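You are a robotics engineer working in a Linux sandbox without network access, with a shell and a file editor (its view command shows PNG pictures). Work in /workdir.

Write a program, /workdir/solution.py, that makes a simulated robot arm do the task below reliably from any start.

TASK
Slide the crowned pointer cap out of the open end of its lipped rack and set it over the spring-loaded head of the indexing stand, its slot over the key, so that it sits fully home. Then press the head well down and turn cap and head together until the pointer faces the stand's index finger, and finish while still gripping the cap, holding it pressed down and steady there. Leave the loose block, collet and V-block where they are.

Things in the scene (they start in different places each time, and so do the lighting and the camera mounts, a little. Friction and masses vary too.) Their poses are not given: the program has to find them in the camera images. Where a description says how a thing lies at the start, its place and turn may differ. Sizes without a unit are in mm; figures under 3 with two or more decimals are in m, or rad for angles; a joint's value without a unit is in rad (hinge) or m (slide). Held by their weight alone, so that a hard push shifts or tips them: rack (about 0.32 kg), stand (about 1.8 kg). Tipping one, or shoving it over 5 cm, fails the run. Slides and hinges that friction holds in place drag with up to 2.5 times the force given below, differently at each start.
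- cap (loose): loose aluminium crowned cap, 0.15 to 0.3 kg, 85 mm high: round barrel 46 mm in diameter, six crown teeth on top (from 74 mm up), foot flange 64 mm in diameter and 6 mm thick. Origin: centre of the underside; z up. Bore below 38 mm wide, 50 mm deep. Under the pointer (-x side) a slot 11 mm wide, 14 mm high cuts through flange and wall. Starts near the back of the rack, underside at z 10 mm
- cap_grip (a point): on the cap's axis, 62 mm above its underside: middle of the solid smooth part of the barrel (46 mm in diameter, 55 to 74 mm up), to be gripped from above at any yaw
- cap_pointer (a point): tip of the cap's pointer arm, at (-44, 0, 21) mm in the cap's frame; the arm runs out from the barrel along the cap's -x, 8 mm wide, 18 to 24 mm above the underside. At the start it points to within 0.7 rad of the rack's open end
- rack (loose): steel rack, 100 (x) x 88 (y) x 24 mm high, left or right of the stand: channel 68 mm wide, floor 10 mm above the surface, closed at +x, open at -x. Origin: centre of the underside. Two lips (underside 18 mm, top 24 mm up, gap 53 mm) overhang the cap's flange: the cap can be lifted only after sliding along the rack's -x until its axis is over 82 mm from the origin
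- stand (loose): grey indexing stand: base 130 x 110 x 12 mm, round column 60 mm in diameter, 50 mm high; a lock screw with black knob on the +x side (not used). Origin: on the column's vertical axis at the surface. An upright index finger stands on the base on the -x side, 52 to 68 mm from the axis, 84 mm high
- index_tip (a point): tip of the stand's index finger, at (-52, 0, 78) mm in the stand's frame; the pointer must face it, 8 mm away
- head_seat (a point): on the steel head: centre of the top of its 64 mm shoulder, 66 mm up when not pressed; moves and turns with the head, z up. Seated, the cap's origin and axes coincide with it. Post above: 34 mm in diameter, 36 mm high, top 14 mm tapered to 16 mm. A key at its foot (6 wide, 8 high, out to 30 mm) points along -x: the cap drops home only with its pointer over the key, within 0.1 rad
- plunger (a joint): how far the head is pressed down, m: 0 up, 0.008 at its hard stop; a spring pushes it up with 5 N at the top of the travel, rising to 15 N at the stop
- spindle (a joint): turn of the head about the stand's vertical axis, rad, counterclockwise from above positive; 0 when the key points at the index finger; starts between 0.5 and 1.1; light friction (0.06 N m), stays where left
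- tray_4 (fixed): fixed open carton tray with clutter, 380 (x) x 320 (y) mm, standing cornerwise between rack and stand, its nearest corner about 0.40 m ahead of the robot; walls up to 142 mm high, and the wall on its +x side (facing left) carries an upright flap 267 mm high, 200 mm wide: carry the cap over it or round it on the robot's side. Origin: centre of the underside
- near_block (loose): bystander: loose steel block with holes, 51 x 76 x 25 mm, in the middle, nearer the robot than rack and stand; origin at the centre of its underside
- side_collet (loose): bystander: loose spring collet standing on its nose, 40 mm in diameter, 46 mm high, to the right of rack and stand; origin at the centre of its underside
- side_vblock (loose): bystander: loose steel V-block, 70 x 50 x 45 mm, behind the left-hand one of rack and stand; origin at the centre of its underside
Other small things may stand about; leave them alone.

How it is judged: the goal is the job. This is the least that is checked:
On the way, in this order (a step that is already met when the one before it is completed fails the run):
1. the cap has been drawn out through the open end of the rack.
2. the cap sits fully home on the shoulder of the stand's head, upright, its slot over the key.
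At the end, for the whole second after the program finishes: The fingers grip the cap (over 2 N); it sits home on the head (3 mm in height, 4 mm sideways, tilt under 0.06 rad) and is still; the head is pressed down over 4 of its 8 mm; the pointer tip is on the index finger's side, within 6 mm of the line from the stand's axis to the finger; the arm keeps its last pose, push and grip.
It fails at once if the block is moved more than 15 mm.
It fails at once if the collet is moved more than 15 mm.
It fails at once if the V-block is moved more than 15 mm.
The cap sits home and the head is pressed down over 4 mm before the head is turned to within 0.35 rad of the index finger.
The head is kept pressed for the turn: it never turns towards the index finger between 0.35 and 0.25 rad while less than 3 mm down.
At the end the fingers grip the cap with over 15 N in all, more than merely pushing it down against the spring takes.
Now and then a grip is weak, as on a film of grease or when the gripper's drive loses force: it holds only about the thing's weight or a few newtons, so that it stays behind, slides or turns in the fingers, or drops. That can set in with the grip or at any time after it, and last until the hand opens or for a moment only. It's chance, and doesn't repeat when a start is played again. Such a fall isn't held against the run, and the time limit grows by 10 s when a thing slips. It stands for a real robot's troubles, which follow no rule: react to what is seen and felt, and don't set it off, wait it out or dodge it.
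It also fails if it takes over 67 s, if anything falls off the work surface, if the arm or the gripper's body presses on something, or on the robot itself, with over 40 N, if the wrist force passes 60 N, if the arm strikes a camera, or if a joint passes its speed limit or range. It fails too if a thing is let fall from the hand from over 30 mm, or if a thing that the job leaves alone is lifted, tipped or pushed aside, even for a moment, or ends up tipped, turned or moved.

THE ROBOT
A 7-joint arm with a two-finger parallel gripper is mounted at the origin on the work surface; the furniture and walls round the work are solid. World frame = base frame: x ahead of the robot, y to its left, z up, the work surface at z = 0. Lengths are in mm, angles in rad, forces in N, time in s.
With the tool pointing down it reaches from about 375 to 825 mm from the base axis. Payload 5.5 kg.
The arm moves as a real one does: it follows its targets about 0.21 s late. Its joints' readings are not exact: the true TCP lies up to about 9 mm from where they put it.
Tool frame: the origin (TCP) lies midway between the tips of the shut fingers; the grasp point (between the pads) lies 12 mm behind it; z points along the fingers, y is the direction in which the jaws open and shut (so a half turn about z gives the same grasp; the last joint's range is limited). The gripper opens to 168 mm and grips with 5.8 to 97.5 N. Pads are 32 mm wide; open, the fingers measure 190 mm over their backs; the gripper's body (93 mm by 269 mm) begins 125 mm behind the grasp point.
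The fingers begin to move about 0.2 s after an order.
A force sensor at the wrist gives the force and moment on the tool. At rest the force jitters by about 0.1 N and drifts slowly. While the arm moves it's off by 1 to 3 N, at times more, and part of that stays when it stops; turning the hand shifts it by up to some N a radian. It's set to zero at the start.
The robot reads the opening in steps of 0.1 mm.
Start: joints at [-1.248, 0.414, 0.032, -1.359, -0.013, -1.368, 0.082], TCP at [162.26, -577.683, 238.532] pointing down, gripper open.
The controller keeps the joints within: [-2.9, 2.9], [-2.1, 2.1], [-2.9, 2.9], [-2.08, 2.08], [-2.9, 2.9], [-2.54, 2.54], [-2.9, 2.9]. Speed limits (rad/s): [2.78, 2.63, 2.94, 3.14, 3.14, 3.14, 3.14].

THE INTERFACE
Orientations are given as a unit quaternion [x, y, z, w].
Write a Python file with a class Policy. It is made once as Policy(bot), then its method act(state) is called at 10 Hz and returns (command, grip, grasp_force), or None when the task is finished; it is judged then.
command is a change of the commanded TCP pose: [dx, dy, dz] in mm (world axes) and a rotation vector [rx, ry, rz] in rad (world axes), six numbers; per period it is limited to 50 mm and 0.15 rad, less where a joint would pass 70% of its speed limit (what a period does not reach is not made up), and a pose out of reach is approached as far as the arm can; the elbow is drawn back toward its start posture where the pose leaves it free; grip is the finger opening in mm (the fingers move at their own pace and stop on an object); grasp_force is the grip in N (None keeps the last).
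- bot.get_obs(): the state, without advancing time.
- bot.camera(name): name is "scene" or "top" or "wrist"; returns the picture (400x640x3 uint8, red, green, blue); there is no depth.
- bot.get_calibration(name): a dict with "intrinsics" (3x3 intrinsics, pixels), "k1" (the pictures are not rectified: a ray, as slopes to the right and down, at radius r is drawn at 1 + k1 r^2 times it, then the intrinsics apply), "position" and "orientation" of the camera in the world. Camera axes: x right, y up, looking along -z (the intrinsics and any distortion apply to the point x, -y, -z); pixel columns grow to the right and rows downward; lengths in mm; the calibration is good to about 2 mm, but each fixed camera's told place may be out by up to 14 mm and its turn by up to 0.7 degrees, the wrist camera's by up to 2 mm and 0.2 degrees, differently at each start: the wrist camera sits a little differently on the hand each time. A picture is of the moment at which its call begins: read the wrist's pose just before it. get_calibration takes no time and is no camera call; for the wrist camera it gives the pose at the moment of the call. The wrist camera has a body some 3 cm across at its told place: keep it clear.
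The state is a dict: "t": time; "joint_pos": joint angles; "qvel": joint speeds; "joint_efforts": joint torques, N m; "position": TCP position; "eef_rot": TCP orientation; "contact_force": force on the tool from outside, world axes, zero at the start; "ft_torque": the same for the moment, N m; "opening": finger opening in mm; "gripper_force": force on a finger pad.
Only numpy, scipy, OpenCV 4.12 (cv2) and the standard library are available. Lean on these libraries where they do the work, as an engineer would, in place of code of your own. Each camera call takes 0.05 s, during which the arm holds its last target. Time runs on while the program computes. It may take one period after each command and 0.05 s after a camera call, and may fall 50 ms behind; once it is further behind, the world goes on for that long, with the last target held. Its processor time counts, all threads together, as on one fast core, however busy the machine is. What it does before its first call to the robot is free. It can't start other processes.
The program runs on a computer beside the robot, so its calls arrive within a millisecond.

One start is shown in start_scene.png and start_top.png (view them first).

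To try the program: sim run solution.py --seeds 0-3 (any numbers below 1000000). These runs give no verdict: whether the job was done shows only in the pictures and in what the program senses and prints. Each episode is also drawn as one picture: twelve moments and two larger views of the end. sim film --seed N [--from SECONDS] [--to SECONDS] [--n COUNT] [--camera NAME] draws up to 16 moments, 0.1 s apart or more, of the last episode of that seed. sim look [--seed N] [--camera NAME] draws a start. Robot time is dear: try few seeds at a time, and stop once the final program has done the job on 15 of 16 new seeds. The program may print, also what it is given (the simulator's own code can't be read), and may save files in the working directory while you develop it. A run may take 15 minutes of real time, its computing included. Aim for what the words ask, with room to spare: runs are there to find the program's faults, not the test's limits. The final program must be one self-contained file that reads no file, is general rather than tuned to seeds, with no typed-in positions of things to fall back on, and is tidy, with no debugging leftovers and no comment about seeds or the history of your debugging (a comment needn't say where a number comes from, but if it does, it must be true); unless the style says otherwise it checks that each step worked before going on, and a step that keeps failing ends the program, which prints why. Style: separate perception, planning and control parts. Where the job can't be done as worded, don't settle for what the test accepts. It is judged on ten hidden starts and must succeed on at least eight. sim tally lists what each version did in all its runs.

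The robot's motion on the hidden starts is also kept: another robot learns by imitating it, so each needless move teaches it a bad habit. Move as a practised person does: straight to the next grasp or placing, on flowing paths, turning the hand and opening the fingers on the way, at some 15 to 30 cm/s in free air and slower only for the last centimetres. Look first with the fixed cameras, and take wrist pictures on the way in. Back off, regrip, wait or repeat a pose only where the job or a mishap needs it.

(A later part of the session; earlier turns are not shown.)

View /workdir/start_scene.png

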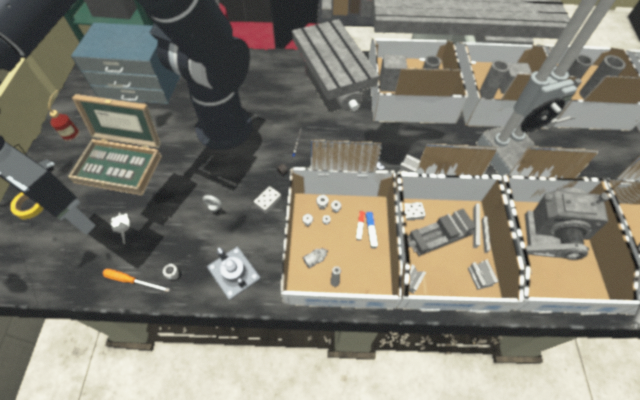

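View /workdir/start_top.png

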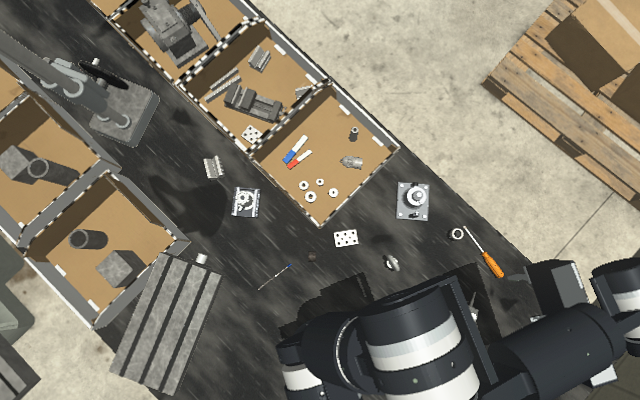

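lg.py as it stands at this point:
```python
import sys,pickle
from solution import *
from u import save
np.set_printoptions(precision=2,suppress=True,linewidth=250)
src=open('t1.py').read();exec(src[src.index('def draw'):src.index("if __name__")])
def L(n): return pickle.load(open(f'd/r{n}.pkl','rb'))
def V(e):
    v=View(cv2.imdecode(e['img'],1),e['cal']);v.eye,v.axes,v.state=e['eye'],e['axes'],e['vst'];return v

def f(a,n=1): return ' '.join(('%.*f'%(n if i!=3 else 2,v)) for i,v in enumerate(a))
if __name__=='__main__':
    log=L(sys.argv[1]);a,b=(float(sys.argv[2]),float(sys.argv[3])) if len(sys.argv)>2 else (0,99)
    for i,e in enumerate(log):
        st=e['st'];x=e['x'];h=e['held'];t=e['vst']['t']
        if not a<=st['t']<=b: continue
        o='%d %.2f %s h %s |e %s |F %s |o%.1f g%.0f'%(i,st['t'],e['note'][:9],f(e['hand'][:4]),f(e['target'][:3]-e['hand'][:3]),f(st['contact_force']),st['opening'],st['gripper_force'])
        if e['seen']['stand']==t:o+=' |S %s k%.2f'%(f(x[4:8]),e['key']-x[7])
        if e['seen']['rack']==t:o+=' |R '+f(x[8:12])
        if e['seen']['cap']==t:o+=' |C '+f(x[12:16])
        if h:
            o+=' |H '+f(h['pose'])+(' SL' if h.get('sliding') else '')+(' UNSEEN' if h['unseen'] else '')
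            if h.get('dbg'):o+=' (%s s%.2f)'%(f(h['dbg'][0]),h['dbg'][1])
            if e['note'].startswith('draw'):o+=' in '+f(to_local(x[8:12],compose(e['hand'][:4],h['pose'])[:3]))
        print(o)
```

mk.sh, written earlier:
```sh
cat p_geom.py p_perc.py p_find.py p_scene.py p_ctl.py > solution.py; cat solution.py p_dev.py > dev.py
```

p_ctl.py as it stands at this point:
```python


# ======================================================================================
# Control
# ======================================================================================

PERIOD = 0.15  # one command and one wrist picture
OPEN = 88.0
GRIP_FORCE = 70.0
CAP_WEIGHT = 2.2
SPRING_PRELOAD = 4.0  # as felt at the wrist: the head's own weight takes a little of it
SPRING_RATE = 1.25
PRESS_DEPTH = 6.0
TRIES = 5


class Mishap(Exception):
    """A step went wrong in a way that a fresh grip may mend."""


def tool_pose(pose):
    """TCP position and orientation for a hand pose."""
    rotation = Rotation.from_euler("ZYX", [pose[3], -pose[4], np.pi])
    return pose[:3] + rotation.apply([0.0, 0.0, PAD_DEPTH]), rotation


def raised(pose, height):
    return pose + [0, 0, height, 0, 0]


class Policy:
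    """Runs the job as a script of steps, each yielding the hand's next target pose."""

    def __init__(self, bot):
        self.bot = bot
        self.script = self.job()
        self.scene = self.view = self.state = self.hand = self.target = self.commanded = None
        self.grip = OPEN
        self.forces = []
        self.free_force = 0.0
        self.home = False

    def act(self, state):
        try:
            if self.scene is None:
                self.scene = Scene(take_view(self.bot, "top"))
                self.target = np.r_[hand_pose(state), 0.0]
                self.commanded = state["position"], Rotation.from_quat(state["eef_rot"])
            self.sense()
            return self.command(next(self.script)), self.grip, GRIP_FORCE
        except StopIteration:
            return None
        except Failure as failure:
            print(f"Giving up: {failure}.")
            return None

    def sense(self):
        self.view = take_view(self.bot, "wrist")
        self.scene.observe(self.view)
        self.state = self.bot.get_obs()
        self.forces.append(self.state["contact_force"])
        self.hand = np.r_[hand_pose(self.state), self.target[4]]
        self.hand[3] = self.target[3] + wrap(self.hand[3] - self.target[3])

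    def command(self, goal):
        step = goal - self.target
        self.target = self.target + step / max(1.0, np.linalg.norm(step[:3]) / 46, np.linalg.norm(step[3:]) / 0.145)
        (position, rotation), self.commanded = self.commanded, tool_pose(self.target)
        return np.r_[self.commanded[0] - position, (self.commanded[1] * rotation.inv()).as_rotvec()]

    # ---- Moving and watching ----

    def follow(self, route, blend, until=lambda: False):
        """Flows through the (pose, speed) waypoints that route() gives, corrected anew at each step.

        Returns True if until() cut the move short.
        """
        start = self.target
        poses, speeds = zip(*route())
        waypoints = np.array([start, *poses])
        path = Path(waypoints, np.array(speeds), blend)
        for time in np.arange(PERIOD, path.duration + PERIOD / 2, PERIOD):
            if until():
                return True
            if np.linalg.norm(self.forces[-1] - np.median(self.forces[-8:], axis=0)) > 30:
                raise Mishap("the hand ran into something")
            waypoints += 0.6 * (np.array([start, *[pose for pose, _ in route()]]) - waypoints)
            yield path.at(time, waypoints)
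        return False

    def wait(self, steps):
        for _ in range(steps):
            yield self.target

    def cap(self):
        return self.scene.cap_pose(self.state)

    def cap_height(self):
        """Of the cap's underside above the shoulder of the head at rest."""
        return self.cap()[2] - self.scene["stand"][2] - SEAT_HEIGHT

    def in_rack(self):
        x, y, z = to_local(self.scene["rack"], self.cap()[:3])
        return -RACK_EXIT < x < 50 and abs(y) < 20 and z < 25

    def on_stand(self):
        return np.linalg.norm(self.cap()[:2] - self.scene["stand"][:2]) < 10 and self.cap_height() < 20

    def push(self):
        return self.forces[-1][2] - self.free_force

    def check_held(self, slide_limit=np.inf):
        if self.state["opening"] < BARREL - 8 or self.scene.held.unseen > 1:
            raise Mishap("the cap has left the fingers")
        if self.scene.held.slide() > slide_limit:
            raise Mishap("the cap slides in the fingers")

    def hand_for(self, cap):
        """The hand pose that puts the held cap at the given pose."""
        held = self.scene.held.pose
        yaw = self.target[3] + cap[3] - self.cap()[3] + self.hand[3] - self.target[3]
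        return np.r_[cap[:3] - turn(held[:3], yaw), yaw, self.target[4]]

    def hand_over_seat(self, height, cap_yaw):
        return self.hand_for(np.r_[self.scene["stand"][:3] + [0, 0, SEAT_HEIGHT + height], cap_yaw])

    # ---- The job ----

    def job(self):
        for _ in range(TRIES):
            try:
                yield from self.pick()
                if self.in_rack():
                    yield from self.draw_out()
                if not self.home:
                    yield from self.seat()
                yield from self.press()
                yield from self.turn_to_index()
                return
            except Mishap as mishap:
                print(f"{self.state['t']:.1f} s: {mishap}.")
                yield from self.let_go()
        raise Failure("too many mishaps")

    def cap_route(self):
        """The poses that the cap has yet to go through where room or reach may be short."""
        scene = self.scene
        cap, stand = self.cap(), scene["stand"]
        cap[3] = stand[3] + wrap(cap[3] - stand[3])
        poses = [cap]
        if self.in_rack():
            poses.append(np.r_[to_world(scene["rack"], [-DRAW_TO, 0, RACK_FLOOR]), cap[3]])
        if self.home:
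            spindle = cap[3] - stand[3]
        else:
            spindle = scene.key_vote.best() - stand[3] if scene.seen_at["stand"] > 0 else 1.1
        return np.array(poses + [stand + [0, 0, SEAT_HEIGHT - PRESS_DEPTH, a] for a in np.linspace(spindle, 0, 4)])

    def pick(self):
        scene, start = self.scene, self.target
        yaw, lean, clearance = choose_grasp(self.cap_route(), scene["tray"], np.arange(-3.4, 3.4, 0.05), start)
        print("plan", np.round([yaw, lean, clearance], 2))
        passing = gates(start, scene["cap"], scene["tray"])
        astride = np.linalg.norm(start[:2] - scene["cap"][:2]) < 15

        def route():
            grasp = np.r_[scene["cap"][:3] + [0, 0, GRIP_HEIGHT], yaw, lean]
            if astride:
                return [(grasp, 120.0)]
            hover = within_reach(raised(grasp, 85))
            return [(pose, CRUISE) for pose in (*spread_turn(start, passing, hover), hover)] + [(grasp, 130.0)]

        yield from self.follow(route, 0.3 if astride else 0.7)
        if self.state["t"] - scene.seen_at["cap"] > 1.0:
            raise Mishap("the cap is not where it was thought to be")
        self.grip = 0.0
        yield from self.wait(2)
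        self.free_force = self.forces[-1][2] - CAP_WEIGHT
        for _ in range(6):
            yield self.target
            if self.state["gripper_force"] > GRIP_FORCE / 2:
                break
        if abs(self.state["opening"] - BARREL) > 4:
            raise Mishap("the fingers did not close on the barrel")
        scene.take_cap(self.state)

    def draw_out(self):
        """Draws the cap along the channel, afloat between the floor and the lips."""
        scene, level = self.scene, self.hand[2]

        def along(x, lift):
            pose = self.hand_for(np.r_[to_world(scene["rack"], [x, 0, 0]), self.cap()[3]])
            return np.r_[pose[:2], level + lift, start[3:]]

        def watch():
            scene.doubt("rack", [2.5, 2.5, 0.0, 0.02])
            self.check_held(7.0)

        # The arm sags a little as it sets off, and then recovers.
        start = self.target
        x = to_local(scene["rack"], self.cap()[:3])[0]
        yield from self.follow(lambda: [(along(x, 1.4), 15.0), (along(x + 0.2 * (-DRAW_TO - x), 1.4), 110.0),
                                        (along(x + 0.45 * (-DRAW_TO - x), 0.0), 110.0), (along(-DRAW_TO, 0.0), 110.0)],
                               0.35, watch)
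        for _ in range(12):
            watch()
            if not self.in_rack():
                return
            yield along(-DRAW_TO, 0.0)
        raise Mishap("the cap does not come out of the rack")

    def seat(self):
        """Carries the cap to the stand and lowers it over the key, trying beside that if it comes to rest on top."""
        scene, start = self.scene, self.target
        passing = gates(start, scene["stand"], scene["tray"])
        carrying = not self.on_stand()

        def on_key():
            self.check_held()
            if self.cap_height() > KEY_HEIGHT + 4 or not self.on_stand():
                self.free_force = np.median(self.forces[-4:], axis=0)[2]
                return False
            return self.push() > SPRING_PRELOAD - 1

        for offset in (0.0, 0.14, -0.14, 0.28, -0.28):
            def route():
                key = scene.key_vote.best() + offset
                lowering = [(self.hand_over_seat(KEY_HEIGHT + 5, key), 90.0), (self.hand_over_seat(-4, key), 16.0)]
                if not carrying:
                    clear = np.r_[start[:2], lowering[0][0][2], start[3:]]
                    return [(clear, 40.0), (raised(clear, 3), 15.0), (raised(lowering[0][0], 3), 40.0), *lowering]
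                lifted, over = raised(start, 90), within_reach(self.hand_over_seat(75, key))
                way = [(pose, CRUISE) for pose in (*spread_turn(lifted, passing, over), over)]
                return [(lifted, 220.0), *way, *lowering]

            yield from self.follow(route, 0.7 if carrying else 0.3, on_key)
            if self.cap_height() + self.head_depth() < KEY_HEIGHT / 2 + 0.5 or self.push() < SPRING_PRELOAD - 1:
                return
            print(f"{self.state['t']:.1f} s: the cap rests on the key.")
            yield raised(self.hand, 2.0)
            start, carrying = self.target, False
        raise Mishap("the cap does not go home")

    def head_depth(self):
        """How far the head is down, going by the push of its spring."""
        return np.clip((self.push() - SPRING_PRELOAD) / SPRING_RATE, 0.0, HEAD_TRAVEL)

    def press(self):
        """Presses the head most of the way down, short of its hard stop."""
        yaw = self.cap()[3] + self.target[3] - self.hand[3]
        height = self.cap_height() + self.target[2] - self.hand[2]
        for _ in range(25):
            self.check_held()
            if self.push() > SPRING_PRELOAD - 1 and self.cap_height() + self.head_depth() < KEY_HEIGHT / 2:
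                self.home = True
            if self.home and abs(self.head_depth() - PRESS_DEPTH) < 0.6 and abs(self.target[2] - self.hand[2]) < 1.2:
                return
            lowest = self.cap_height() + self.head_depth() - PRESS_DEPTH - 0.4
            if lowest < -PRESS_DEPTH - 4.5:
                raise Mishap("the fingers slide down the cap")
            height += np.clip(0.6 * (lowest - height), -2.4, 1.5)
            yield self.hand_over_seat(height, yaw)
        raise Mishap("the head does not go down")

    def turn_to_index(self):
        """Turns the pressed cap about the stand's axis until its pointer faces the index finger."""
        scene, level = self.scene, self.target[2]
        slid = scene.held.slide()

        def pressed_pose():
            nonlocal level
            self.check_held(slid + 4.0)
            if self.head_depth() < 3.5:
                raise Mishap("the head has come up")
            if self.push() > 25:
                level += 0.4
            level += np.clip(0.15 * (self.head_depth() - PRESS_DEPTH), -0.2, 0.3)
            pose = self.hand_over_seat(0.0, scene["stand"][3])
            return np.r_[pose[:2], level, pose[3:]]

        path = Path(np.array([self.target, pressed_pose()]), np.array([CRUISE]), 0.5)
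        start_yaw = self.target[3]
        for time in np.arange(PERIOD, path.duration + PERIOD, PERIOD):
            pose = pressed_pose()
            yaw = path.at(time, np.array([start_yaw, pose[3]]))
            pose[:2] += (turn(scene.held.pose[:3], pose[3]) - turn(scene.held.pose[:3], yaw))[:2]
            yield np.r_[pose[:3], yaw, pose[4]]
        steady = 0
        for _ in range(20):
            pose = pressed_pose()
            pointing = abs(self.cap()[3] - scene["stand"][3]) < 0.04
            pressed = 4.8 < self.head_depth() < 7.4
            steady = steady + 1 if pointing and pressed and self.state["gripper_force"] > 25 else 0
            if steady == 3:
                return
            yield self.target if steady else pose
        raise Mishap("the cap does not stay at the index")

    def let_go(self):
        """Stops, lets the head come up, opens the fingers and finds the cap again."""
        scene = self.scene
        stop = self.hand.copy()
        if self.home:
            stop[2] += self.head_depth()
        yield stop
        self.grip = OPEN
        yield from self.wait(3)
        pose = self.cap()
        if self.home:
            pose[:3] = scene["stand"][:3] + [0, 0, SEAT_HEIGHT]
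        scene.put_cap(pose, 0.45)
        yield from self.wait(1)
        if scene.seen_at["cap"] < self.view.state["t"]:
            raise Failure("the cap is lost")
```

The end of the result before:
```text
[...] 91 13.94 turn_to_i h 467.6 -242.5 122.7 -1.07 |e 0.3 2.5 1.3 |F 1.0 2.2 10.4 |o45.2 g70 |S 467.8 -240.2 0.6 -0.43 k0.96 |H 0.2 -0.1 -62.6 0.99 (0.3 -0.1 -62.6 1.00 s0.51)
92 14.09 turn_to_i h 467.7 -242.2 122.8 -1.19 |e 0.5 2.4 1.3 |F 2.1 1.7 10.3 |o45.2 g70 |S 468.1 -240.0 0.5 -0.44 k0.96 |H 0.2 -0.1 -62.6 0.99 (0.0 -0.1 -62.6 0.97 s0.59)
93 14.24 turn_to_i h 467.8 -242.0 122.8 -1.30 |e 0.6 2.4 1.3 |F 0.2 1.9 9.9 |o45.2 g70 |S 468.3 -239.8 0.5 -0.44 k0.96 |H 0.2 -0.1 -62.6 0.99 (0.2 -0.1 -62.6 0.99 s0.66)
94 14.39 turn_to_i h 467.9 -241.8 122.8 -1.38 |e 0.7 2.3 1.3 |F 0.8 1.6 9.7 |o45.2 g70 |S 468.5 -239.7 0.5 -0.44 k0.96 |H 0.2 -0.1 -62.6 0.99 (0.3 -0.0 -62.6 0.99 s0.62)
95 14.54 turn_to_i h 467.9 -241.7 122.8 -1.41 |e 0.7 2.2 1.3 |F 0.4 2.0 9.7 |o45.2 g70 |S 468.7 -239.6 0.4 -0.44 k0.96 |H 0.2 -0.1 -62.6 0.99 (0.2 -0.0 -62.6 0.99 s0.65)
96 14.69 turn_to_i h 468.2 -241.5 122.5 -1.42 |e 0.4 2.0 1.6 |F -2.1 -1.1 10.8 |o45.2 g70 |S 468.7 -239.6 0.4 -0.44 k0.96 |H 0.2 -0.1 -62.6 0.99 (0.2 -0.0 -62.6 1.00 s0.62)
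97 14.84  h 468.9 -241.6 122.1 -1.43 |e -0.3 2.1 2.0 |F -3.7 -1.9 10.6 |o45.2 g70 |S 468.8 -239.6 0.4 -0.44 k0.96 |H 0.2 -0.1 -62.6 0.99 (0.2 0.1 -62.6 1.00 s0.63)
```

```bash
cd /workdir; python3 - <<'E'
s=open('p_ctl.py').read()
s=s.replace("SPRING_PRELOAD = 4.0","SPRING_PRELOAD = 3.7").replace("PRESS_DEPTH = 6.0","PRESS_DEPTH = 5.8").replace("GRIP_FORCE = 70.0","GRIP_FORCE = 80.0")
s=s.replace("self.head_depth() - PRESS_DEPTH - 0.4","self.head_depth() - PRESS_DEPTH + 0.3")
s=s.replace("abs(self.head_depth() - PRESS_DEPTH) < 0.6 and abs(self.target[2] - self.hand[2]) < 1.2","self.head_depth() > PRESS_DEPTH - 1.1")
s=s.replace("pressed = 4.8 <","pressed = 4.9 <")
open('p_ctl.py','w').write(s)
E
sh mk.sh; cat > inj.py <<'E'

_Q=Policy
class Policy(_Q):
    _t=None
    def act(s,st):
        r=super().act(st)
        if r is None: return r
        h=s.scene.held
        if s._t is None and h is not None and (COND): s._t=st['t']; print('inject',s._t,s.hand)
        if s._t is not None and st['t']<s._t+DUR: return r[0],GRIP,FORCE
        return r
E
inj(){ (cat dev.py; sed "s/COND/$1/;s/DUR/$2/;s/GRIP,/$3,/;s/FORCE/$4/" inj.py) > devi.py; }; declare -f inj > inj.sh
sim run dev.py --seeds 3-8
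```

```text
seed 3: ran (13.82 s, 0.28 s of it while the program computed)
  peaks (forces smoothed over 0.04 s; joint_speed as a share of its limit): {'wrist_N': 9.9, 'joint_speed': 0.31}
  printed:
    plan [-1.05  0.2  18.91]
    log d/r33830.pkl
seed 4: ran (19.5 s, 0.25 s of it while the program computed)
  peaks (forces smoothed over 0.04 s; joint_speed as a share of its limit): {'wrist_N': 11.82, 'joint_speed': 0.41}
  printed:
    plan [-1.2   0.   38.69]
    9.9 s: the cap rests on the key.
    10.0 s: the cap rests on the key.
    10.2 s: the cap rests on the key.
    10.3 s: the cap rests on the key.
    10.5 s: the cap rests on the key.
    10.6 s: the cap does not go home.
    plan [-0.25  0.   80.11]
    log d/r33453.pkl
seed 5: ran (19.81 s, 0.41 s of it while the program computed)
  peaks (forces smoothed over 0.04 s; joint_speed as a share of its limit): {'wrist_N': 11.51, 'joint_speed': 0.25}
  printed:
    plan [-1.30e+00 -5.00e-02  5.53e+01]
    9.4 s: the cap rests on the key.
    9.6 s: the cap rests on the key.
    9.8 s: the cap rests on the key.
    11.4 s: the cap rests on the key.
    11.6 s: the cap rests on the key.
    11.7 s: the cap does not go home.
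    plan [-0.7   0.   67.83]
    13.4 s: the fingers slide down the cap.
    plan [-0.7   0.   69.68]
    log d/r31146.pkl
seed 6: ran (15.86 s, 0.21 s of it while the program computed)
  peaks (forces smoothed over 0.04 s; joint_speed as a share of its limit): {'wrist_N': 12.91, 'joint_speed': 0.5}
  printed:
    plan [-1.25  0.   30.67]
    log d/r31570.pkl
seed 7: ran (14.47 s, 0.17 s of it while the program computed)
  peaks (forces smoothed over 0.04 s; joint_speed as a share of its limit): {'wrist_N': 20.84, 'joint_speed': 0.37}
  printed:
    plan [-2.15  0.   31.73]
    log d/r33001.pkl
seed 8: ran (15.17 s, 0.28 s of it while the program computed)
  peaks (forces smoothed over 0.04 s; joint_speed as a share of its limit): {'wrist_N': 10.39, 'joint_speed': 0.42}
  printed:
    plan [-1.25  0.   40.76]
    log d/r31016.pkl
seed 3 drawn, picture: /workdir/pics/film_23_3.png
seed 4 drawn, picture: /workdir/pics/film_23_4.png
seed 5 drawn, picture: /workdir/pics/film_23_5.png
seed 6 drawn, picture: /workdir/pics/film_23_6.png
seed 7 drawn, picture: /workdir/pics/film_23_7.png
seed 8 drawn, picture: /workdir/pics/film_23_8.png
6 run
```

```bash
cd /workdir; python3 lg.py 33453 8 14; echo; python3 lg.py 31146 7.5 16
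```

```text
52 8.07 seat/foll h 382.7 -101.2 224.7 -0.57 |e 41.6 -84.5 -9.8 |F -0.1 -2.2 -6.3 |o44.9 g80 |S 476.3 -304.5 1.4 -0.31 k1.01 |H -14.5 0.1 -62.9 0.94 (-14.3 0.2 -62.9 0.95 s0.59)
53 8.22 seat/foll h 401.0 -137.3 222.2 -0.51 |e 43.4 -86.4 -10.2 |F 0.5 -0.7 -5.3 |o44.9 g80 |S 475.8 -305.3 1.4 -0.32 k1.01 |H -14.5 0.1 -62.9 0.94 (-14.3 0.1 -62.9 0.96 s0.64)
54 8.37 seat/foll h 422.5 -175.7 219.7 -0.45 |e 42.4 -87.8 -11.2 |F 0.1 2.0 -5.6 |o44.9 g80 |S 474.9 -306.1 1.3 -0.31 k1.01 |H -14.4 0.1 -62.9 0.95 (-14.3 0.2 -62.9 0.95 s0.57)
55 8.52 seat/foll h 441.7 -216.5 217.3 -0.40 |e 38.0 -76.6 -14.4 |F -2.8 -0.5 -6.2 |o44.9 g80 |S 474.2 -307.0 1.1 -0.31 k1.01 |H -14.5 0.1 -62.9 0.95 (-14.5 0.2 -62.9 0.95 s0.59)
56 8.67 seat/foll h 461.8 -254.8 213.7 -0.34 |e 24.6 -53.0 -20.4 |F 3.9 -0.2 -5.1 |o44.9 g80 |S 473.4 -307.3 0.8 -0.32 k1.01 |H -14.5 0.1 -62.9 0.95 (-14.5 0.2 -62.9 0.95 s0.59)
57 8.82 seat/foll h 476.5 -285.9 207.3 -0.29 |e 10.6 -24.9 -25.9 |F 3.2 -1.3 -4.9 |o44.9 g80 |S 472.7 -307.5 0.7 -0.32 k1.01 |H -14.5 0.1 -62.9 0.95 (-14.5 0.2 -62.9 0.95 s0.59)
58 8.97 seat/foll h 482.3 -302.3 197.8 -0.26 |e 4.3 -8.9 -29.8 |F 3.9 -1.2 -4.5 |o44.9 g80 |S 472.2 -307.7 0.6 -0.32 k1.01 |H -14.5 0.1 -62.9 0.95 (-14.4 0.2 -62.9 0.95 s0.58)
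59 9.12 seat/foll h 487.3 -308.6 186.5 -0.25 |e -1.1 -2.7 -31.3 |F 3.7 -3.0 -3.2 |o44.9 g80 |S 471.9 -307.7 0.5 -0.32 k1.01 |H -14.5 0.1 -62.9 0.95 (-14.3 0.2 -62.9 0.94 s0.57)
60 9.27 seat/foll h 488.1 -310.0 173.1 -0.25 |e -2.2 -1.3 -28.1 |F 3.9 -1.9 -4.9 |o44.9 g80 |S 471.7 -307.7 0.3 -0.32 k1.01 |H -14.5 0.1 -62.9 0.95 (-14.4 0.1 -62.9 0.95 s0.59)
61 9.42 seat/foll h 486.8 -310.2 159.1 -0.25 |e -1.1 -1.1 -19.4 |F 2.6 -0.3 -5.6 |o44.9 g80 |S 471.6 -307.6 0.2 -0.32 k1.01 |H -14.4 0.1 -62.9 0.95 (-14.4 0.1 -62.9 0.95 s0.54)
62 9.57 seat/foll h 486.2 -310.8 148.3 -0.25 |e -0.6 -0.5 -11.4 |F 2.5 -1.7 -4.9 |o44.9 g80 |S 471.6 -307.5 0.1 -0.32 k1.01 |H -14.4 0.1 -62.9 0.95 (-14.3 0.1 -62.9 0.95 s0.60)
63 9.72 seat/foll h 485.9 -311.2 142.0 -0.25 |e -0.4 0.1 -7.6 |F 2.8 -1.0 -4.1 |o44.9 g80 |S 471.5 -307.5 0.0 -0.32 k1.01 |H -14.4 0.1 -62.9 0.95 (-14.3 0.2 -62.9 0.94 s0.59)
64 9.87 seat h 486.6 -311.9 139.2 -0.25 |e 0.0 0.0 2.0 |F 5.9 -1.8 6.5 |o44.9 g79 |S 471.5 -307.4 -0.0 -0.32 k1.01 |H -14.4 0.1 -62.9 0.95 (-14.0 0.0 -62.9 0.95 s0.62)
65 10.02 seat h 487.3 -312.2 137.9 -0.25 |e 0.0 0.0 2.0 |F 7.3 -1.2 10.6 |o44.9 g79 |S 471.5 -307.4 -0.1 -0.32 k1.01 |H -14.4 0.1 -62.9 0.95 (-13.7 -0.1 -62.9 0.96 s0.50)
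66 10.17 seat h 487.5 -312.4 137.5 -0.25 |e 0.0 0.0 2.0 |F 7.9 -0.5 11.0 |o44.9 g79 |S 471.5 -307.4 -0.2 -0.32 k1.01 |H -14.3 0.1 -62.9 0.95 (-13.6 -0.0 -62.9 0.96 s0.47)
67 10.32 seat h 487.6 -312.5 137.4 -0.25 |e 0.0 0.0 2.0 |F 7.0 -0.0 10.1 |o44.9 g79 |S 471.4 -307.3 -0.3 -0.32 k1.01 |H -14.3 0.1 -62.9 0.95 (-13.6 -0.1 -62.9 0.96 s0.49)
68 10.47 seat h 487.9 -312.6 137.0 -0.25 |e 0.0 0.0 2.0 |F 6.1 0.4 10.3 |o44.9 g79 |S 471.4 -307.3 -0.3 -0.32 k1.01 |H -14.3 0.1 -62.9 0.95 (-13.5 0.1 -62.9 0.95 s0.51)
69 10.62 let_go h 488.3 -312.8 136.7 -0.25 |e 0.0 0.0 0.0 |F 5.2 1.2 9.6 |o44.9 g79 |S 471.5 -307.3 -0.4 -0.32 k1.01 |H -14.2 0.1 -62.9 0.95 (-13.5 0.0 -62.9 0.95 s0.51)
70 10.77 let_go/wa h 488.6 -312.9 136.4 -0.25 |e -0.3 0.2 0.3 |F 4.1 1.3 8.7 |o44.9 g79 |S 471.4 -307.3 -0.5 -0.32 k1.01 |H -14.2 0.1 -62.9 0.95 (-13.4 0.0 -62.9 0.96 s0.50)
71 10.92 let_go/wa h 488.9 -313.1 136.1 -0.25 |e -0.6 0.3 0.6 |F 3.5 1.2 8.2 |o44.9 g79 |S 471.5 -307.3 -0.5 -0.32 k1.01 |H -14.1 0.1 -62.9 0.96 (-13.3 0.0 -62.9 0.97 s0.43)
72 11.07 let_go/wa h 488.2 -313.1 135.3 -0.25 |e 0.1 0.3 1.4 |F 2.6 -0.6 0.5 |o58.5 g0 |S 471.5 -307.3 -0.6 -0.32 k1.01 |H -6.9 0.8 -64.7 0.93 SL (-6.9 0.8 -64.7 0.90 s0.48)
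73 11.22 let_go/wa h 487.9 -313.0 135.6 -0.25 |e 0.4 0.2 1.1 |F 2.4 -1.0 0.1 |o85.0 g0 |S 471.5 -307.3 -0.6 -0.32 k1.01
74 11.37 pick/foll h 488.3 -313.1 136.8 -0.25 |e -0.1 0.4 0.5 |F 2.2 -0.9 0.2 |o87.8 g0 |S 471.5 -307.3 -0.7 -0.32 k1.01 |C 470.2 -306.6 61.5 0.78
75 11.52 pick/foll h 488.3 -313.1 137.2 -0.25 |e -2.1 1.0 7.4 |F 2.6 -0.9 -0.1 |o88.0 g0 |S 471.5 -307.3 -0.8 -0.32 k1.01 |C 470.2 -306.6 61.6 0.78
76 11.67 pick/foll h 488.7 -313.4 138.4 -0.25 |e -7.4 3.0 25.2 |F 3.1 -0.7 -0.9 |o88.0 g0 |S 471.5 -307.3 -0.8 -0.32 k1.01 |C 470.2 -306.6 61.6 0.78
77 11.82 pick/foll h 485.0 -311.8 144.4 -0.25 |e -10.6 3.8 41.4 |F 3.3 -1.5 -1.4 |o88.0 g0 |S 471.5 -307.3 -0.9 -0.32 k1.01 |C 470.2 -306.6 61.7 0.77
78 11.97 pick/foll h 480.1 -310.0 160.8 -0.25 |e -9.2 3.2 26.5 |F 3.3 -1.5 0.6 |o88.0 g0 |S 471.5 -307.3 -0.9 -0.32 k1.01 |C 470.2 -306.6 61.8 0.74
79 12.12 pick/foll h 477.1 -309.2 181.1 -0.25 |e -6.9 2.6 -9.0 |F 3.1 -1.6 1.3 |o88.0 g0 |S 471.5 -307.4 -0.9 -0.32 k1.01 |C 470.2 -306.7 61.8 0.73
80 12.27 pick/foll h 474.6 -308.7 187.1 -0.25 |e -4.4 2.0 -32.7 |F 4.0 -1.1 2.3 |o88.0 g0 |S 471.5 -307.6 -1.0 -0.32 k1.01 |C 470.2 -306.8 61.8 0.72
81 12.42 pick/foll h 471.2 -307.8 176.7 -0.25 |e -0.9 1.0 -40.4 |F 2.0 -1.8 1.0 |o88.0 g0 |S 471.5 -307.6 -1.0 -0.32 k1.01 |C 470.3 -306.8 61.9 0.72
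82 12.57 pick/foll h 470.0 -307.6 158.4 -0.25 |e 0.3 0.9 -31.7 |F 2.4 -1.1 0.3 |o88.0 g0 |S 471.5 -307.4 -1.0 -0.32 k1.01 |C 470.3 -306.7 61.9 0.71
83 12.72 pick/foll h 469.2 -307.4 140.5 -0.25 |e 1.2 0.8 -17.3 |F 2.1 -0.5 -0.3 |o88.0 g0 |S 471.6 -307.3 -1.0 -0.32 k1.01 |C 470.4 -306.5 62.0 0.71
84 12.87 pick/foll h 469.5 -307.0 129.7 -0.25 |e 0.9 0.5 -6.7 |F 2.8 -0.6 -0.6 |o88.0 g0 |S 471.6 -307.2 -1.0 -0.32 k1.01 |C 470.4 -306.5 62.0 0.71
85 13.02 pick/wait h 470.2 -307.0 125.5 -0.25 |e 0.2 0.5 -2.5 |F 2.7 -0.8 0.2 |o88.0 g0 |S 471.6 -307.1 -1.0 -0.32 k1.01 |C 470.5 -306.5 62.1 0.71
86 13.17 pick/wait h 470.7 -306.8 124.4 -0.25 |e -0.3 0.3 -1.4 |F 2.8 -1.1 0.0 |o88.0 g0 |S 471.6 -307.1 -1.1 -0.32 k1.01 |C 470.6 -306.5 62.2 0.71
87 13.32 pick h 470.8 -306.4 123.8 -0.25 |e -0.4 -0.1 -0.8 |F 2.5 -0.9 0.6 |o74.5 g0 |S 471.6 -307.1 -1.0 -0.32 k1.01 |C 470.6 -306.5 62.3 0.71
88 13.47 seat/foll h 470.9 -306.1 123.4 -0.25 |e -0.5 -0.4 0.5 |F 3.0 -0.9 0.1 |o45.3 g80 |S 471.6 -307.1 -1.0 -0.32 k1.01 |C 470.6 -306.5 62.4 0.71 |H -0.2 -0.4 -61.0 0.96
89 13.62 seat/foll h 470.8 -306.2 123.2 -0.25 |e -0.4 -0.3 5.7 |F 3.3 0.1 0.5 |o45.3 g80 |S 471.6 -307.0 -1.0 -0.32 k1.01 |H -0.7 0.9 -61.0 0.94 (-0.7 0.9 -61.0 0.93 s0.60)
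90 13.77 seat/foll h 470.8 -306.6 123.1 -0.25 |e -0.4 0.1 11.2 |F 2.7 0.1 0.1 |o45.3 g80 |S 471.6 -307.0 -1.0 -0.32 k1.01 |H -0.7 0.9 -61.0 0.94 (-0.6 0.9 -61.0 0.93 s0.57)
91 13.92 seat/foll h 469.8 -306.4 125.6 -0.25 |e 0.6 -0.1 13.8 |F 7.7 -2.8 -7.4 |o45.3 g80 |S 471.6 -307.0 -1.0 -0.32 k1.01 |H -0.7 0.9 -61.0 0.94 (-0.8 1.0 -61.0 0.93 s0.64)

48 7.50 seat/foll h 377.5 105.8 224.5 -1.21 |e 31.4 85.4 -10.8 |F 1.2 -1.4 -1.3 |o45.2 g80 |H 0.2 -0.1 -60.1 1.11 (0.1 -0.1 -60.1 1.08 s0.50)
49 7.65 seat/foll h 391.2 143.9 221.3 -1.20 |e 32.7 86.0 -11.0 |F -0.3 -1.5 -2.0 |o45.2 g80 |H 0.2 -0.1 -60.1 1.10 (0.1 -0.1 -60.1 1.08 s0.51)
50 7.80 seat/foll h 405.4 180.5 218.1 -1.18 |e 33.6 87.9 -11.3 |F 0.0 -1.5 -0.8 |o45.2 g80 |H 0.2 -0.1 -60.1 1.10 (0.1 -0.1 -60.1 1.09 s0.50)
51 7.95 seat/foll h 420.7 218.5 215.1 -1.17 |e 32.7 87.1 -12.9 |F 0.1 -1.5 -2.4 |o45.2 g80 |H 0.2 -0.1 -60.1 1.10 (0.1 -0.1 -60.1 1.09 s0.50)
52 8.10 seat/foll h 437.3 257.9 211.7 -1.16 |e 24.6 69.6 -17.2 |F -0.8 -1.8 -1.9 |o45.2 g80 |H 0.2 -0.1 -60.1 1.10 (0.2 -0.1 -60.1 1.09 s0.48)
53 8.25 seat/foll h 451.6 294.8 206.7 -1.14 |e 13.2 40.0 -23.7 |F 1.0 2.1 -1.6 |o45.2 g80 |H 0.2 -0.1 -60.1 1.10 (0.2 -0.2 -60.1 1.11 s0.48)
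54 8.40 seat/foll h 459.3 318.4 198.4 -1.14 |e 5.7 17.0 -27.7 |F 1.0 0.4 -2.3 |o45.2 g80 |H 0.2 -0.1 -60.1 1.10 (0.4 -0.1 -60.1 1.10 s0.50)
55 8.55 seat/foll h 461.2 331.5 186.4 -1.13 |e -0.5 11.9 -28.7 |F 0.8 2.6 -1.7 |o45.2 g80 |S 457.9 348.4 0.1 -0.45 k0.42 |H 0.2 -0.1 -60.1 1.10 (0.1 -0.0 -60.1 1.12 s0.47)
56 8.70 seat/foll h 465.4 336.0 175.6 -1.13 |e -6.4 10.7 -29.1 |F 2.6 -1.8 -1.3 |o45.2 g80 |S 457.7 348.7 0.2 -0.45 k0.42 |H 0.2 -0.1 -60.1 1.10 (0.2 -0.1 -60.1 1.08 s0.48)
57 8.85 seat/foll h 462.5 341.4 162.3 -1.13 |e -4.4 6.6 -23.4 |F -0.0 -0.4 -1.4 |o45.2 g80 |S 457.6 348.7 0.4 -0.45 k0.42 |H 0.2 -0.1 -60.1 1.10 (0.1 -0.1 -60.1 1.08 s0.50)
58 9.00 seat/foll h 459.2 345.9 150.0 -1.13 |e -1.4 2.7 -14.6 |F -2.9 1.9 1.7 |o45.2 g80 |S 457.5 348.8 0.4 -0.45 k0.42 |H 0.2 -0.1 -60.1 1.09 (0.0 -0.1 -60.1 1.07 s0.47)
59 9.15 seat/foll h 458.3 347.3 141.7 -1.13 |e -0.7 1.6 -8.6 |F -0.8 0.4 -0.9 |o45.2 g80 |S 457.5 348.8 0.5 -0.45 k0.42 |H 0.2 -0.1 -60.1 1.09 (0.0 -0.1 -60.1 1.08 s0.43)
60 9.30 seat/foll h 458.7 347.4 137.3 -1.12 |e -1.2 1.6 -6.5 |F -2.4 1.3 -0.8 |o45.2 g80 |S 457.4 348.8 0.6 -0.45 k0.42 |H 0.2 -0.1 -60.1 1.09 (0.0 -0.1 -60.1 1.08 s0.40)
61 9.45 seat h 458.5 347.8 134.6 -1.12 |e 0.0 0.0 2.0 |F -0.8 0.1 2.5 |o45.2 g80 |S 457.4 348.8 0.6 -0.45 k0.42 |H 0.2 -0.1 -60.1 1.08 (-0.0 -0.1 -60.1 1.07 s0.43)
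62 9.60 seat h 457.6 347.4 132.5 -1.12 |e 0.0 0.0 2.0 |F 1.1 0.1 4.6 |o45.2 g80 |S 457.3 348.9 0.7 -0.45 k0.42 |H 0.1 -0.1 -60.1 1.08 (-0.1 -0.1 -60.1 1.07 s0.42)
63 9.75 seat h 458.2 347.6 134.0 -1.12 |e 0.0 0.0 2.0 |F -0.6 -0.8 3.0 |o45.2 g80 |S 457.3 348.9 0.7 -0.45 k0.42 |H 0.1 -0.1 -60.1 1.08 (-0.1 -0.1 -60.1 1.07 s0.41)
64 9.90 seat/foll h 458.2 347.5 135.2 -1.12 |e -0.0 0.2 1.6 |F -0.2 0.1 -1.8 |o45.2 g80 |S 457.3 348.9 0.8 -0.45 k0.42 |H 0.1 -0.1 -60.1 1.08 (-0.0 -0.1 -60.1 1.07 s0.43)
65 10.05 seat/foll h 458.2 347.4 136.3 -1.12 |e -0.0 0.2 4.1 |F -0.2 -0.2 -1.5 |o45.2 g80 |S 457.3 348.8 0.8 -0.45 k0.42 |H 0.1 -0.1 -60.1 1.08 (-0.0 -0.2 -60.1 1.07 s0.43)
66 10.20 seat/foll h 458.1 347.3 137.4 -1.12 |e 0.0 0.4 5.0 |F -0.1 -0.1 -2.3 |o45.2 g80 |S 457.3 348.8 0.9 -0.45 k0.42 |H 0.1 -0.1 -60.1 1.08 (-0.0 -0.1 -60.1 1.07 s0.41)
67 10.35 seat/foll h 458.1 347.3 139.6 -1.12 |e -0.2 0.8 3.3 |F -0.4 -0.0 -1.7 |o45.2 g80 |S 457.3 348.8 0.9 -0.45 k0.42 |H 0.1 -0.1 -60.1 1.08 (-0.1 -0.1 -60.1 1.08 s0.42)
68 10.50 seat/foll h 458.0 347.2 141.6 -1.10 |e -0.5 1.5 1.4 |F -0.5 0.3 -1.6 |o45.2 g80 |S 457.3 348.8 0.9 -0.45 k0.42 |H 0.1 -0.1 -60.1 1.08 (-0.1 -0.1 -60.1 1.07 s0.41)
69 10.65 seat/foll h 457.7 347.1 143.1 -1.02 |e -0.3 1.9 -2.8 |F -0.2 -0.1 -2.4 |o45.2 g80 |S 457.3 348.8 1.0 -0.45 k0.42 |H 0.1 -0.1 -60.1 1.07 (-0.1 -0.1 -60.1 1.07 s0.40)
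70 10.80 seat/foll h 456.3 349.3 143.7 -0.93 |e 1.1 -0.3 -6.1 |F 0.3 -0.0 -1.7 |o45.2 g80 |S 457.4 348.8 1.0 -0.45 k0.42 |H 0.1 -0.1 -60.1 1.08 (0.0 -0.2 -60.1 1.13 s0.41)
71 10.95 seat/foll h 456.0 349.6 141.8 -0.86 |e 1.5 -0.7 -6.7 |F -0.1 -0.4 -1.4 |o45.2 g80 |S 457.5 348.8 1.0 -0.45 k0.42 |H 0.1 -0.1 -60.1 1.09 (-0.0 -0.2 -60.1 1.15 s0.44)
72 11.10 seat/foll h 455.4 348.7 138.9 -0.84 |e 2.1 0.3 -6.0 |F -0.4 0.1 -1.8 |o45.2 g80 |S 457.5 348.8 1.0 -0.45 k0.42 |H 0.1 -0.1 -60.1 1.10 (-0.1 -0.1 -60.1 1.12 s0.40)
73 11.25 seat/foll h 457.3 347.1 136.3 -0.84 |e 0.3 1.9 -5.7 |F -0.4 -0.4 -1.6 |o45.2 g80 |S 457.5 348.9 1.1 -0.45 k0.42 |H 0.1 -0.1 -60.1 1.09 (-0.0 -0.1 -60.1 1.08 s0.42)
74 11.40 seat h 457.8 347.3 134.0 -0.84 |e 0.0 0.0 2.0 |F -0.8 -1.4 2.7 |o45.2 g80 |S 457.6 348.9 1.1 -0.45 k0.42 |H 0.1 -0.1 -60.1 1.10 (-0.1 -0.1 -60.1 1.11 s0.40)
75 11.55 seat h 457.6 347.8 132.6 -0.84 |e 0.0 0.0 2.0 |F -0.9 -2.3 3.7 |o45.2 g80 |S 457.6 348.9 1.1 -0.45 k0.42 |H 0.0 -0.1 -60.1 1.10 (-0.2 -0.1 -60.1 1.11 s0.40)
76 11.70 let_go h 458.9 348.7 134.1 -0.84 |e 0.0 0.0 0.0 |F -1.4 -1.1 3.2 |o45.2 g80 |S 457.6 348.9 1.1 -0.45 k0.42 |H 0.0 -0.1 -60.1 1.11 (-0.1 -0.2 -60.1 1.14 s0.39)
77 11.85 let_go/wa h 458.9 348.6 135.1 -0.84 |e -0.0 0.0 -1.0 |F -1.2 -0.5 -0.6 |o45.2 g80 |S 457.6 348.9 1.1 -0.45 k0.42 |H 0.0 -0.1 -60.1 1.11 (-0.0 -0.2 -60.1 1.13 s0.40)
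78 12.00 let_go/wa h 459.0 348.7 135.5 -0.84 |e -0.1 -0.0 -1.3 |F -1.6 -0.6 -1.5 |o45.2 g80 |S 457.6 348.9 1.2 -0.45 k0.42 |H 0.0 -0.1 -60.1 1.11 (-0.1 -0.2 -60.1 1.14 s0.38)
79 12.15 let_go/wa h 459.4 348.7 135.0 -0.84 |e -0.5 -0.0 -0.8 |F -0.5 -0.8 0.1 |o58.7 g0 |S 457.6 348.9 1.2 -0.45 k0.42 |H -5.1 1.6 -76.2 1.14 SL (-5.1 1.6 -76.2 1.17 s0.45)
80 12.30 let_go/wa h 459.2 348.4 134.8 -0.84 |e -0.3 0.2 -0.7 |F -0.7 -0.6 0.1 |o85.0 g0 |S 457.6 348.8 1.2 -0.45 k0.42
81 12.45 pick/foll h 459.0 348.4 134.8 -0.84 |e 0.1 1.2 -2.2 |F -0.6 -0.9 0.0 |o87.8 g0 |S 457.6 348.8 1.2 -0.45 k0.42 |C 460.8 357.6 59.3 0.39
82 12.66 pick/foll h 458.9 348.4 134.5 -0.84 |e 1.7 6.4 -10.5 |F -0.2 -1.3 0.3 |o88.0 g0 |S 457.6 348.8 1.2 -0.45 k0.42 |C 461.5 356.7 59.3 0.36
83 12.81 pick/foll h 458.1 349.0 132.7 -0.82 |e 3.4 7.8 -12.3 |F -1.1 -2.2 0.4 |o88.0 g0 |S 457.6 348.8 1.2 -0.45 k0.42 |C 461.6 356.7 59.4 0.36
84 12.96 pick/wait h 461.2 354.0 127.6 -0.76 |e 0.2 2.8 -7.2 |F -0.6 -1.6 -0.0 |o88.0 g0 |S 457.6 348.9 1.1 -0.45 k0.42 |C 461.3 356.9 59.4 0.37
85 13.11 pick/wait h 459.9 357.2 122.2 -0.72 |e 1.5 -0.4 -1.8 |F -1.1 0.1 -1.1 |o88.0 g0 |S 457.5 348.9 1.1 -0.45 k0.42 |C 461.4 356.2 59.4 0.36
86 13.26 pick h 460.6 357.1 121.2 -0.70 |e 0.8 -0.4 -0.8 |F -1.2 -0.4 -0.4 |o74.5 g0 |S 457.5 348.9 1.0 -0.45 k0.42 |C 461.5 356.0 59.5 0.36
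87 13.41 let_go h 461.3 355.3 120.9 -0.70 |e 0.0 0.0 1.0 |F -1.1 0.7 2.3 |o48.4 g75 |S 457.4 349.1 1.0 -0.45 k0.42 |C 461.4 356.4 59.5 0.36 |H -0.6 0.8 -61.4 1.06
88 13.56 let_go/wa h 461.1 354.5 120.5 -0.70 |e 0.2 0.9 1.4 |F -0.8 0.1 2.6 |o48.3 g75 |S 457.5 349.2 1.0 -0.45 k0.42 |H -0.8 2.6 -61.4 1.05 (-0.8 2.6 -61.4 1.04 s0.40)
89 13.71 let_go/wa h 461.2 354.4 121.1 -0.70 |e 0.1 0.9 0.8 |F -1.5 -1.1 0.1 |o48.3 g75 |S 457.5 349.4 1.0 -0.45 k0.42 |H -0.8 2.6 -61.4 1.05 (-0.9 2.6 -61.4 1.03 s0.40)
90 13.86 let_go/wa h 461.8 355.0 122.1 -0.70 |e -0.5 0.3 -0.2 |F -0.9 -0.9 0.1 |o61.8 g0 |S 457.6 349.4 1.0 -0.45 k0.42 |H -0.8 2.6 -61.4 1.04 (-0.7 2.7 -61.4 1.02 s0.39)
91 14.01 let_go/wa h 462.0 355.5 122.6 -0.70 |e -0.7 -0.2 -0.7 |F -0.9 -0.8 0.5 |o85.8 g0 |S 457.6 349.5 0.9 -0.45 k0.42
92 14.16 pick/foll h 462.0 355.6 122.4 -0.70 |e 0.1 -0.2 1.3 |F -1.1 -0.9 0.2 |o88.0 g0 |S 457.6 349.5 0.9 -0.45 k0.42 |C 464.1 355.6 66.9 0.36
93 14.36 pick/foll h 461.7 355.4 122.6 -0.70 |e 2.4 0.4 5.3 |F -1.1 -1.0 -0.2 |o88.0 g0 |S 457.6 349.5 0.8 -0.45 k0.42 |C 464.3 355.8 67.0 0.36
94 14.51 pick/wait h 462.3 355.3 124.3 -0.70 |e 1.9 0.5 3.5 |F -1.1 -0.8 -0.4 |o88.0 g0 |S 457.6 349.6 0.8 -0.45 k0.42 |C 464.4 355.9 67.0 0.36
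95 14.66 pick/wait h 464.1 355.7 127.5 -0.70 |e 0.1 0.1 0.4 |F -0.7 -0.6 0.4 |o88.0 g0 |S 457.6 349.6 0.8 -0.45 k0.42 |C 464.5 355.9 67.0 0.36
96 14.81 pick h 464.3 355.5 128.2 -0.70 |e -0.1 0.2 -0.4 |F -1.2 -1.2 -0.1 |o74.5 g0 |S 457.7 349.6 0.8 -0.45 k0.42 |C 464.6 355.9 67.1 0.36
97 14.96 press h 463.6 354.9 128.1 -0.70 |e -6.9 -6.3 -2.7 |F -1.9 -0.9 2.6 |o47.6 g76 |S 457.7 349.6 0.8 -0.45 k0.42 |C 464.6 355.9 67.1 0.35 |H 0.1 1.4 -61.0 1.05
98 15.11 press h 463.1 354.6 128.1 -0.70 |e -7.0 -7.0 -3.5 |F -0.3 0.7 3.1 |o47.6 g76 |S 457.7 349.6 0.8 -0.45 k0.42 |H 0.0 2.6 -61.0 1.00 (0.0 2.6 -61.0 0.94 s0.38)
99 15.26 press h 459.7 350.9 125.6 -0.69 |e -3.6 -3.4 -2.3 |F 2.1 3.6 4.3 |o47.6 g76 |S 457.7 349.6 0.8 -0.45 k0.42 |H 0.0 2.6 -61.0 0.99 (-0.0 2.5 -61.0 0.95 s0.36)
100 15.41 press h 457.5 348.9 125.3 -0.66 |e -2.2 -2.3 -2.3 |F 3.2 3.2 5.1 |o47.6 g76 |S 456.9 348.6 0.9 -0.45 k0.42 |H 0.0 2.6 -61.0 0.99 (-0.1 2.5 -61.0 0.98 s0.34)
101 15.56 press h 457.2 348.8 124.4 -0.64 |e -2.5 -2.9 -1.7 |F 3.3 4.0 5.9 |o47.6 g76 |S 456.2 347.9 0.9 -0.45 k0.42 |H 0.0 2.6 -61.0 0.99 (-0.1 2.5 -61.0 1.02 s0.38)
102 15.71 press h 456.7 347.7 123.6 -0.64 |e -2.6 -2.5 -1.2 |F 3.4 4.0 6.6 |o47.5 g76 |S 455.6 347.2 0.9 -0.45 k0.42 |H 0.0 2.6 -61.0 1.00 (-0.1 2.5 -61.0 1.02 s0.37)
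103 15.86 turn_to_i h 456.1 347.0 123.2 -0.64 |e -2.6 -2.4 -1.1 |F 3.7 4.0 7.5 |o47.5 g76 |S 455.1 346.6 0.9 -0.45 k0.42 |H 0.0 2.6 -61.0 0.99 (-0.1 2.5 -61.0 0.97 s0.36)
```

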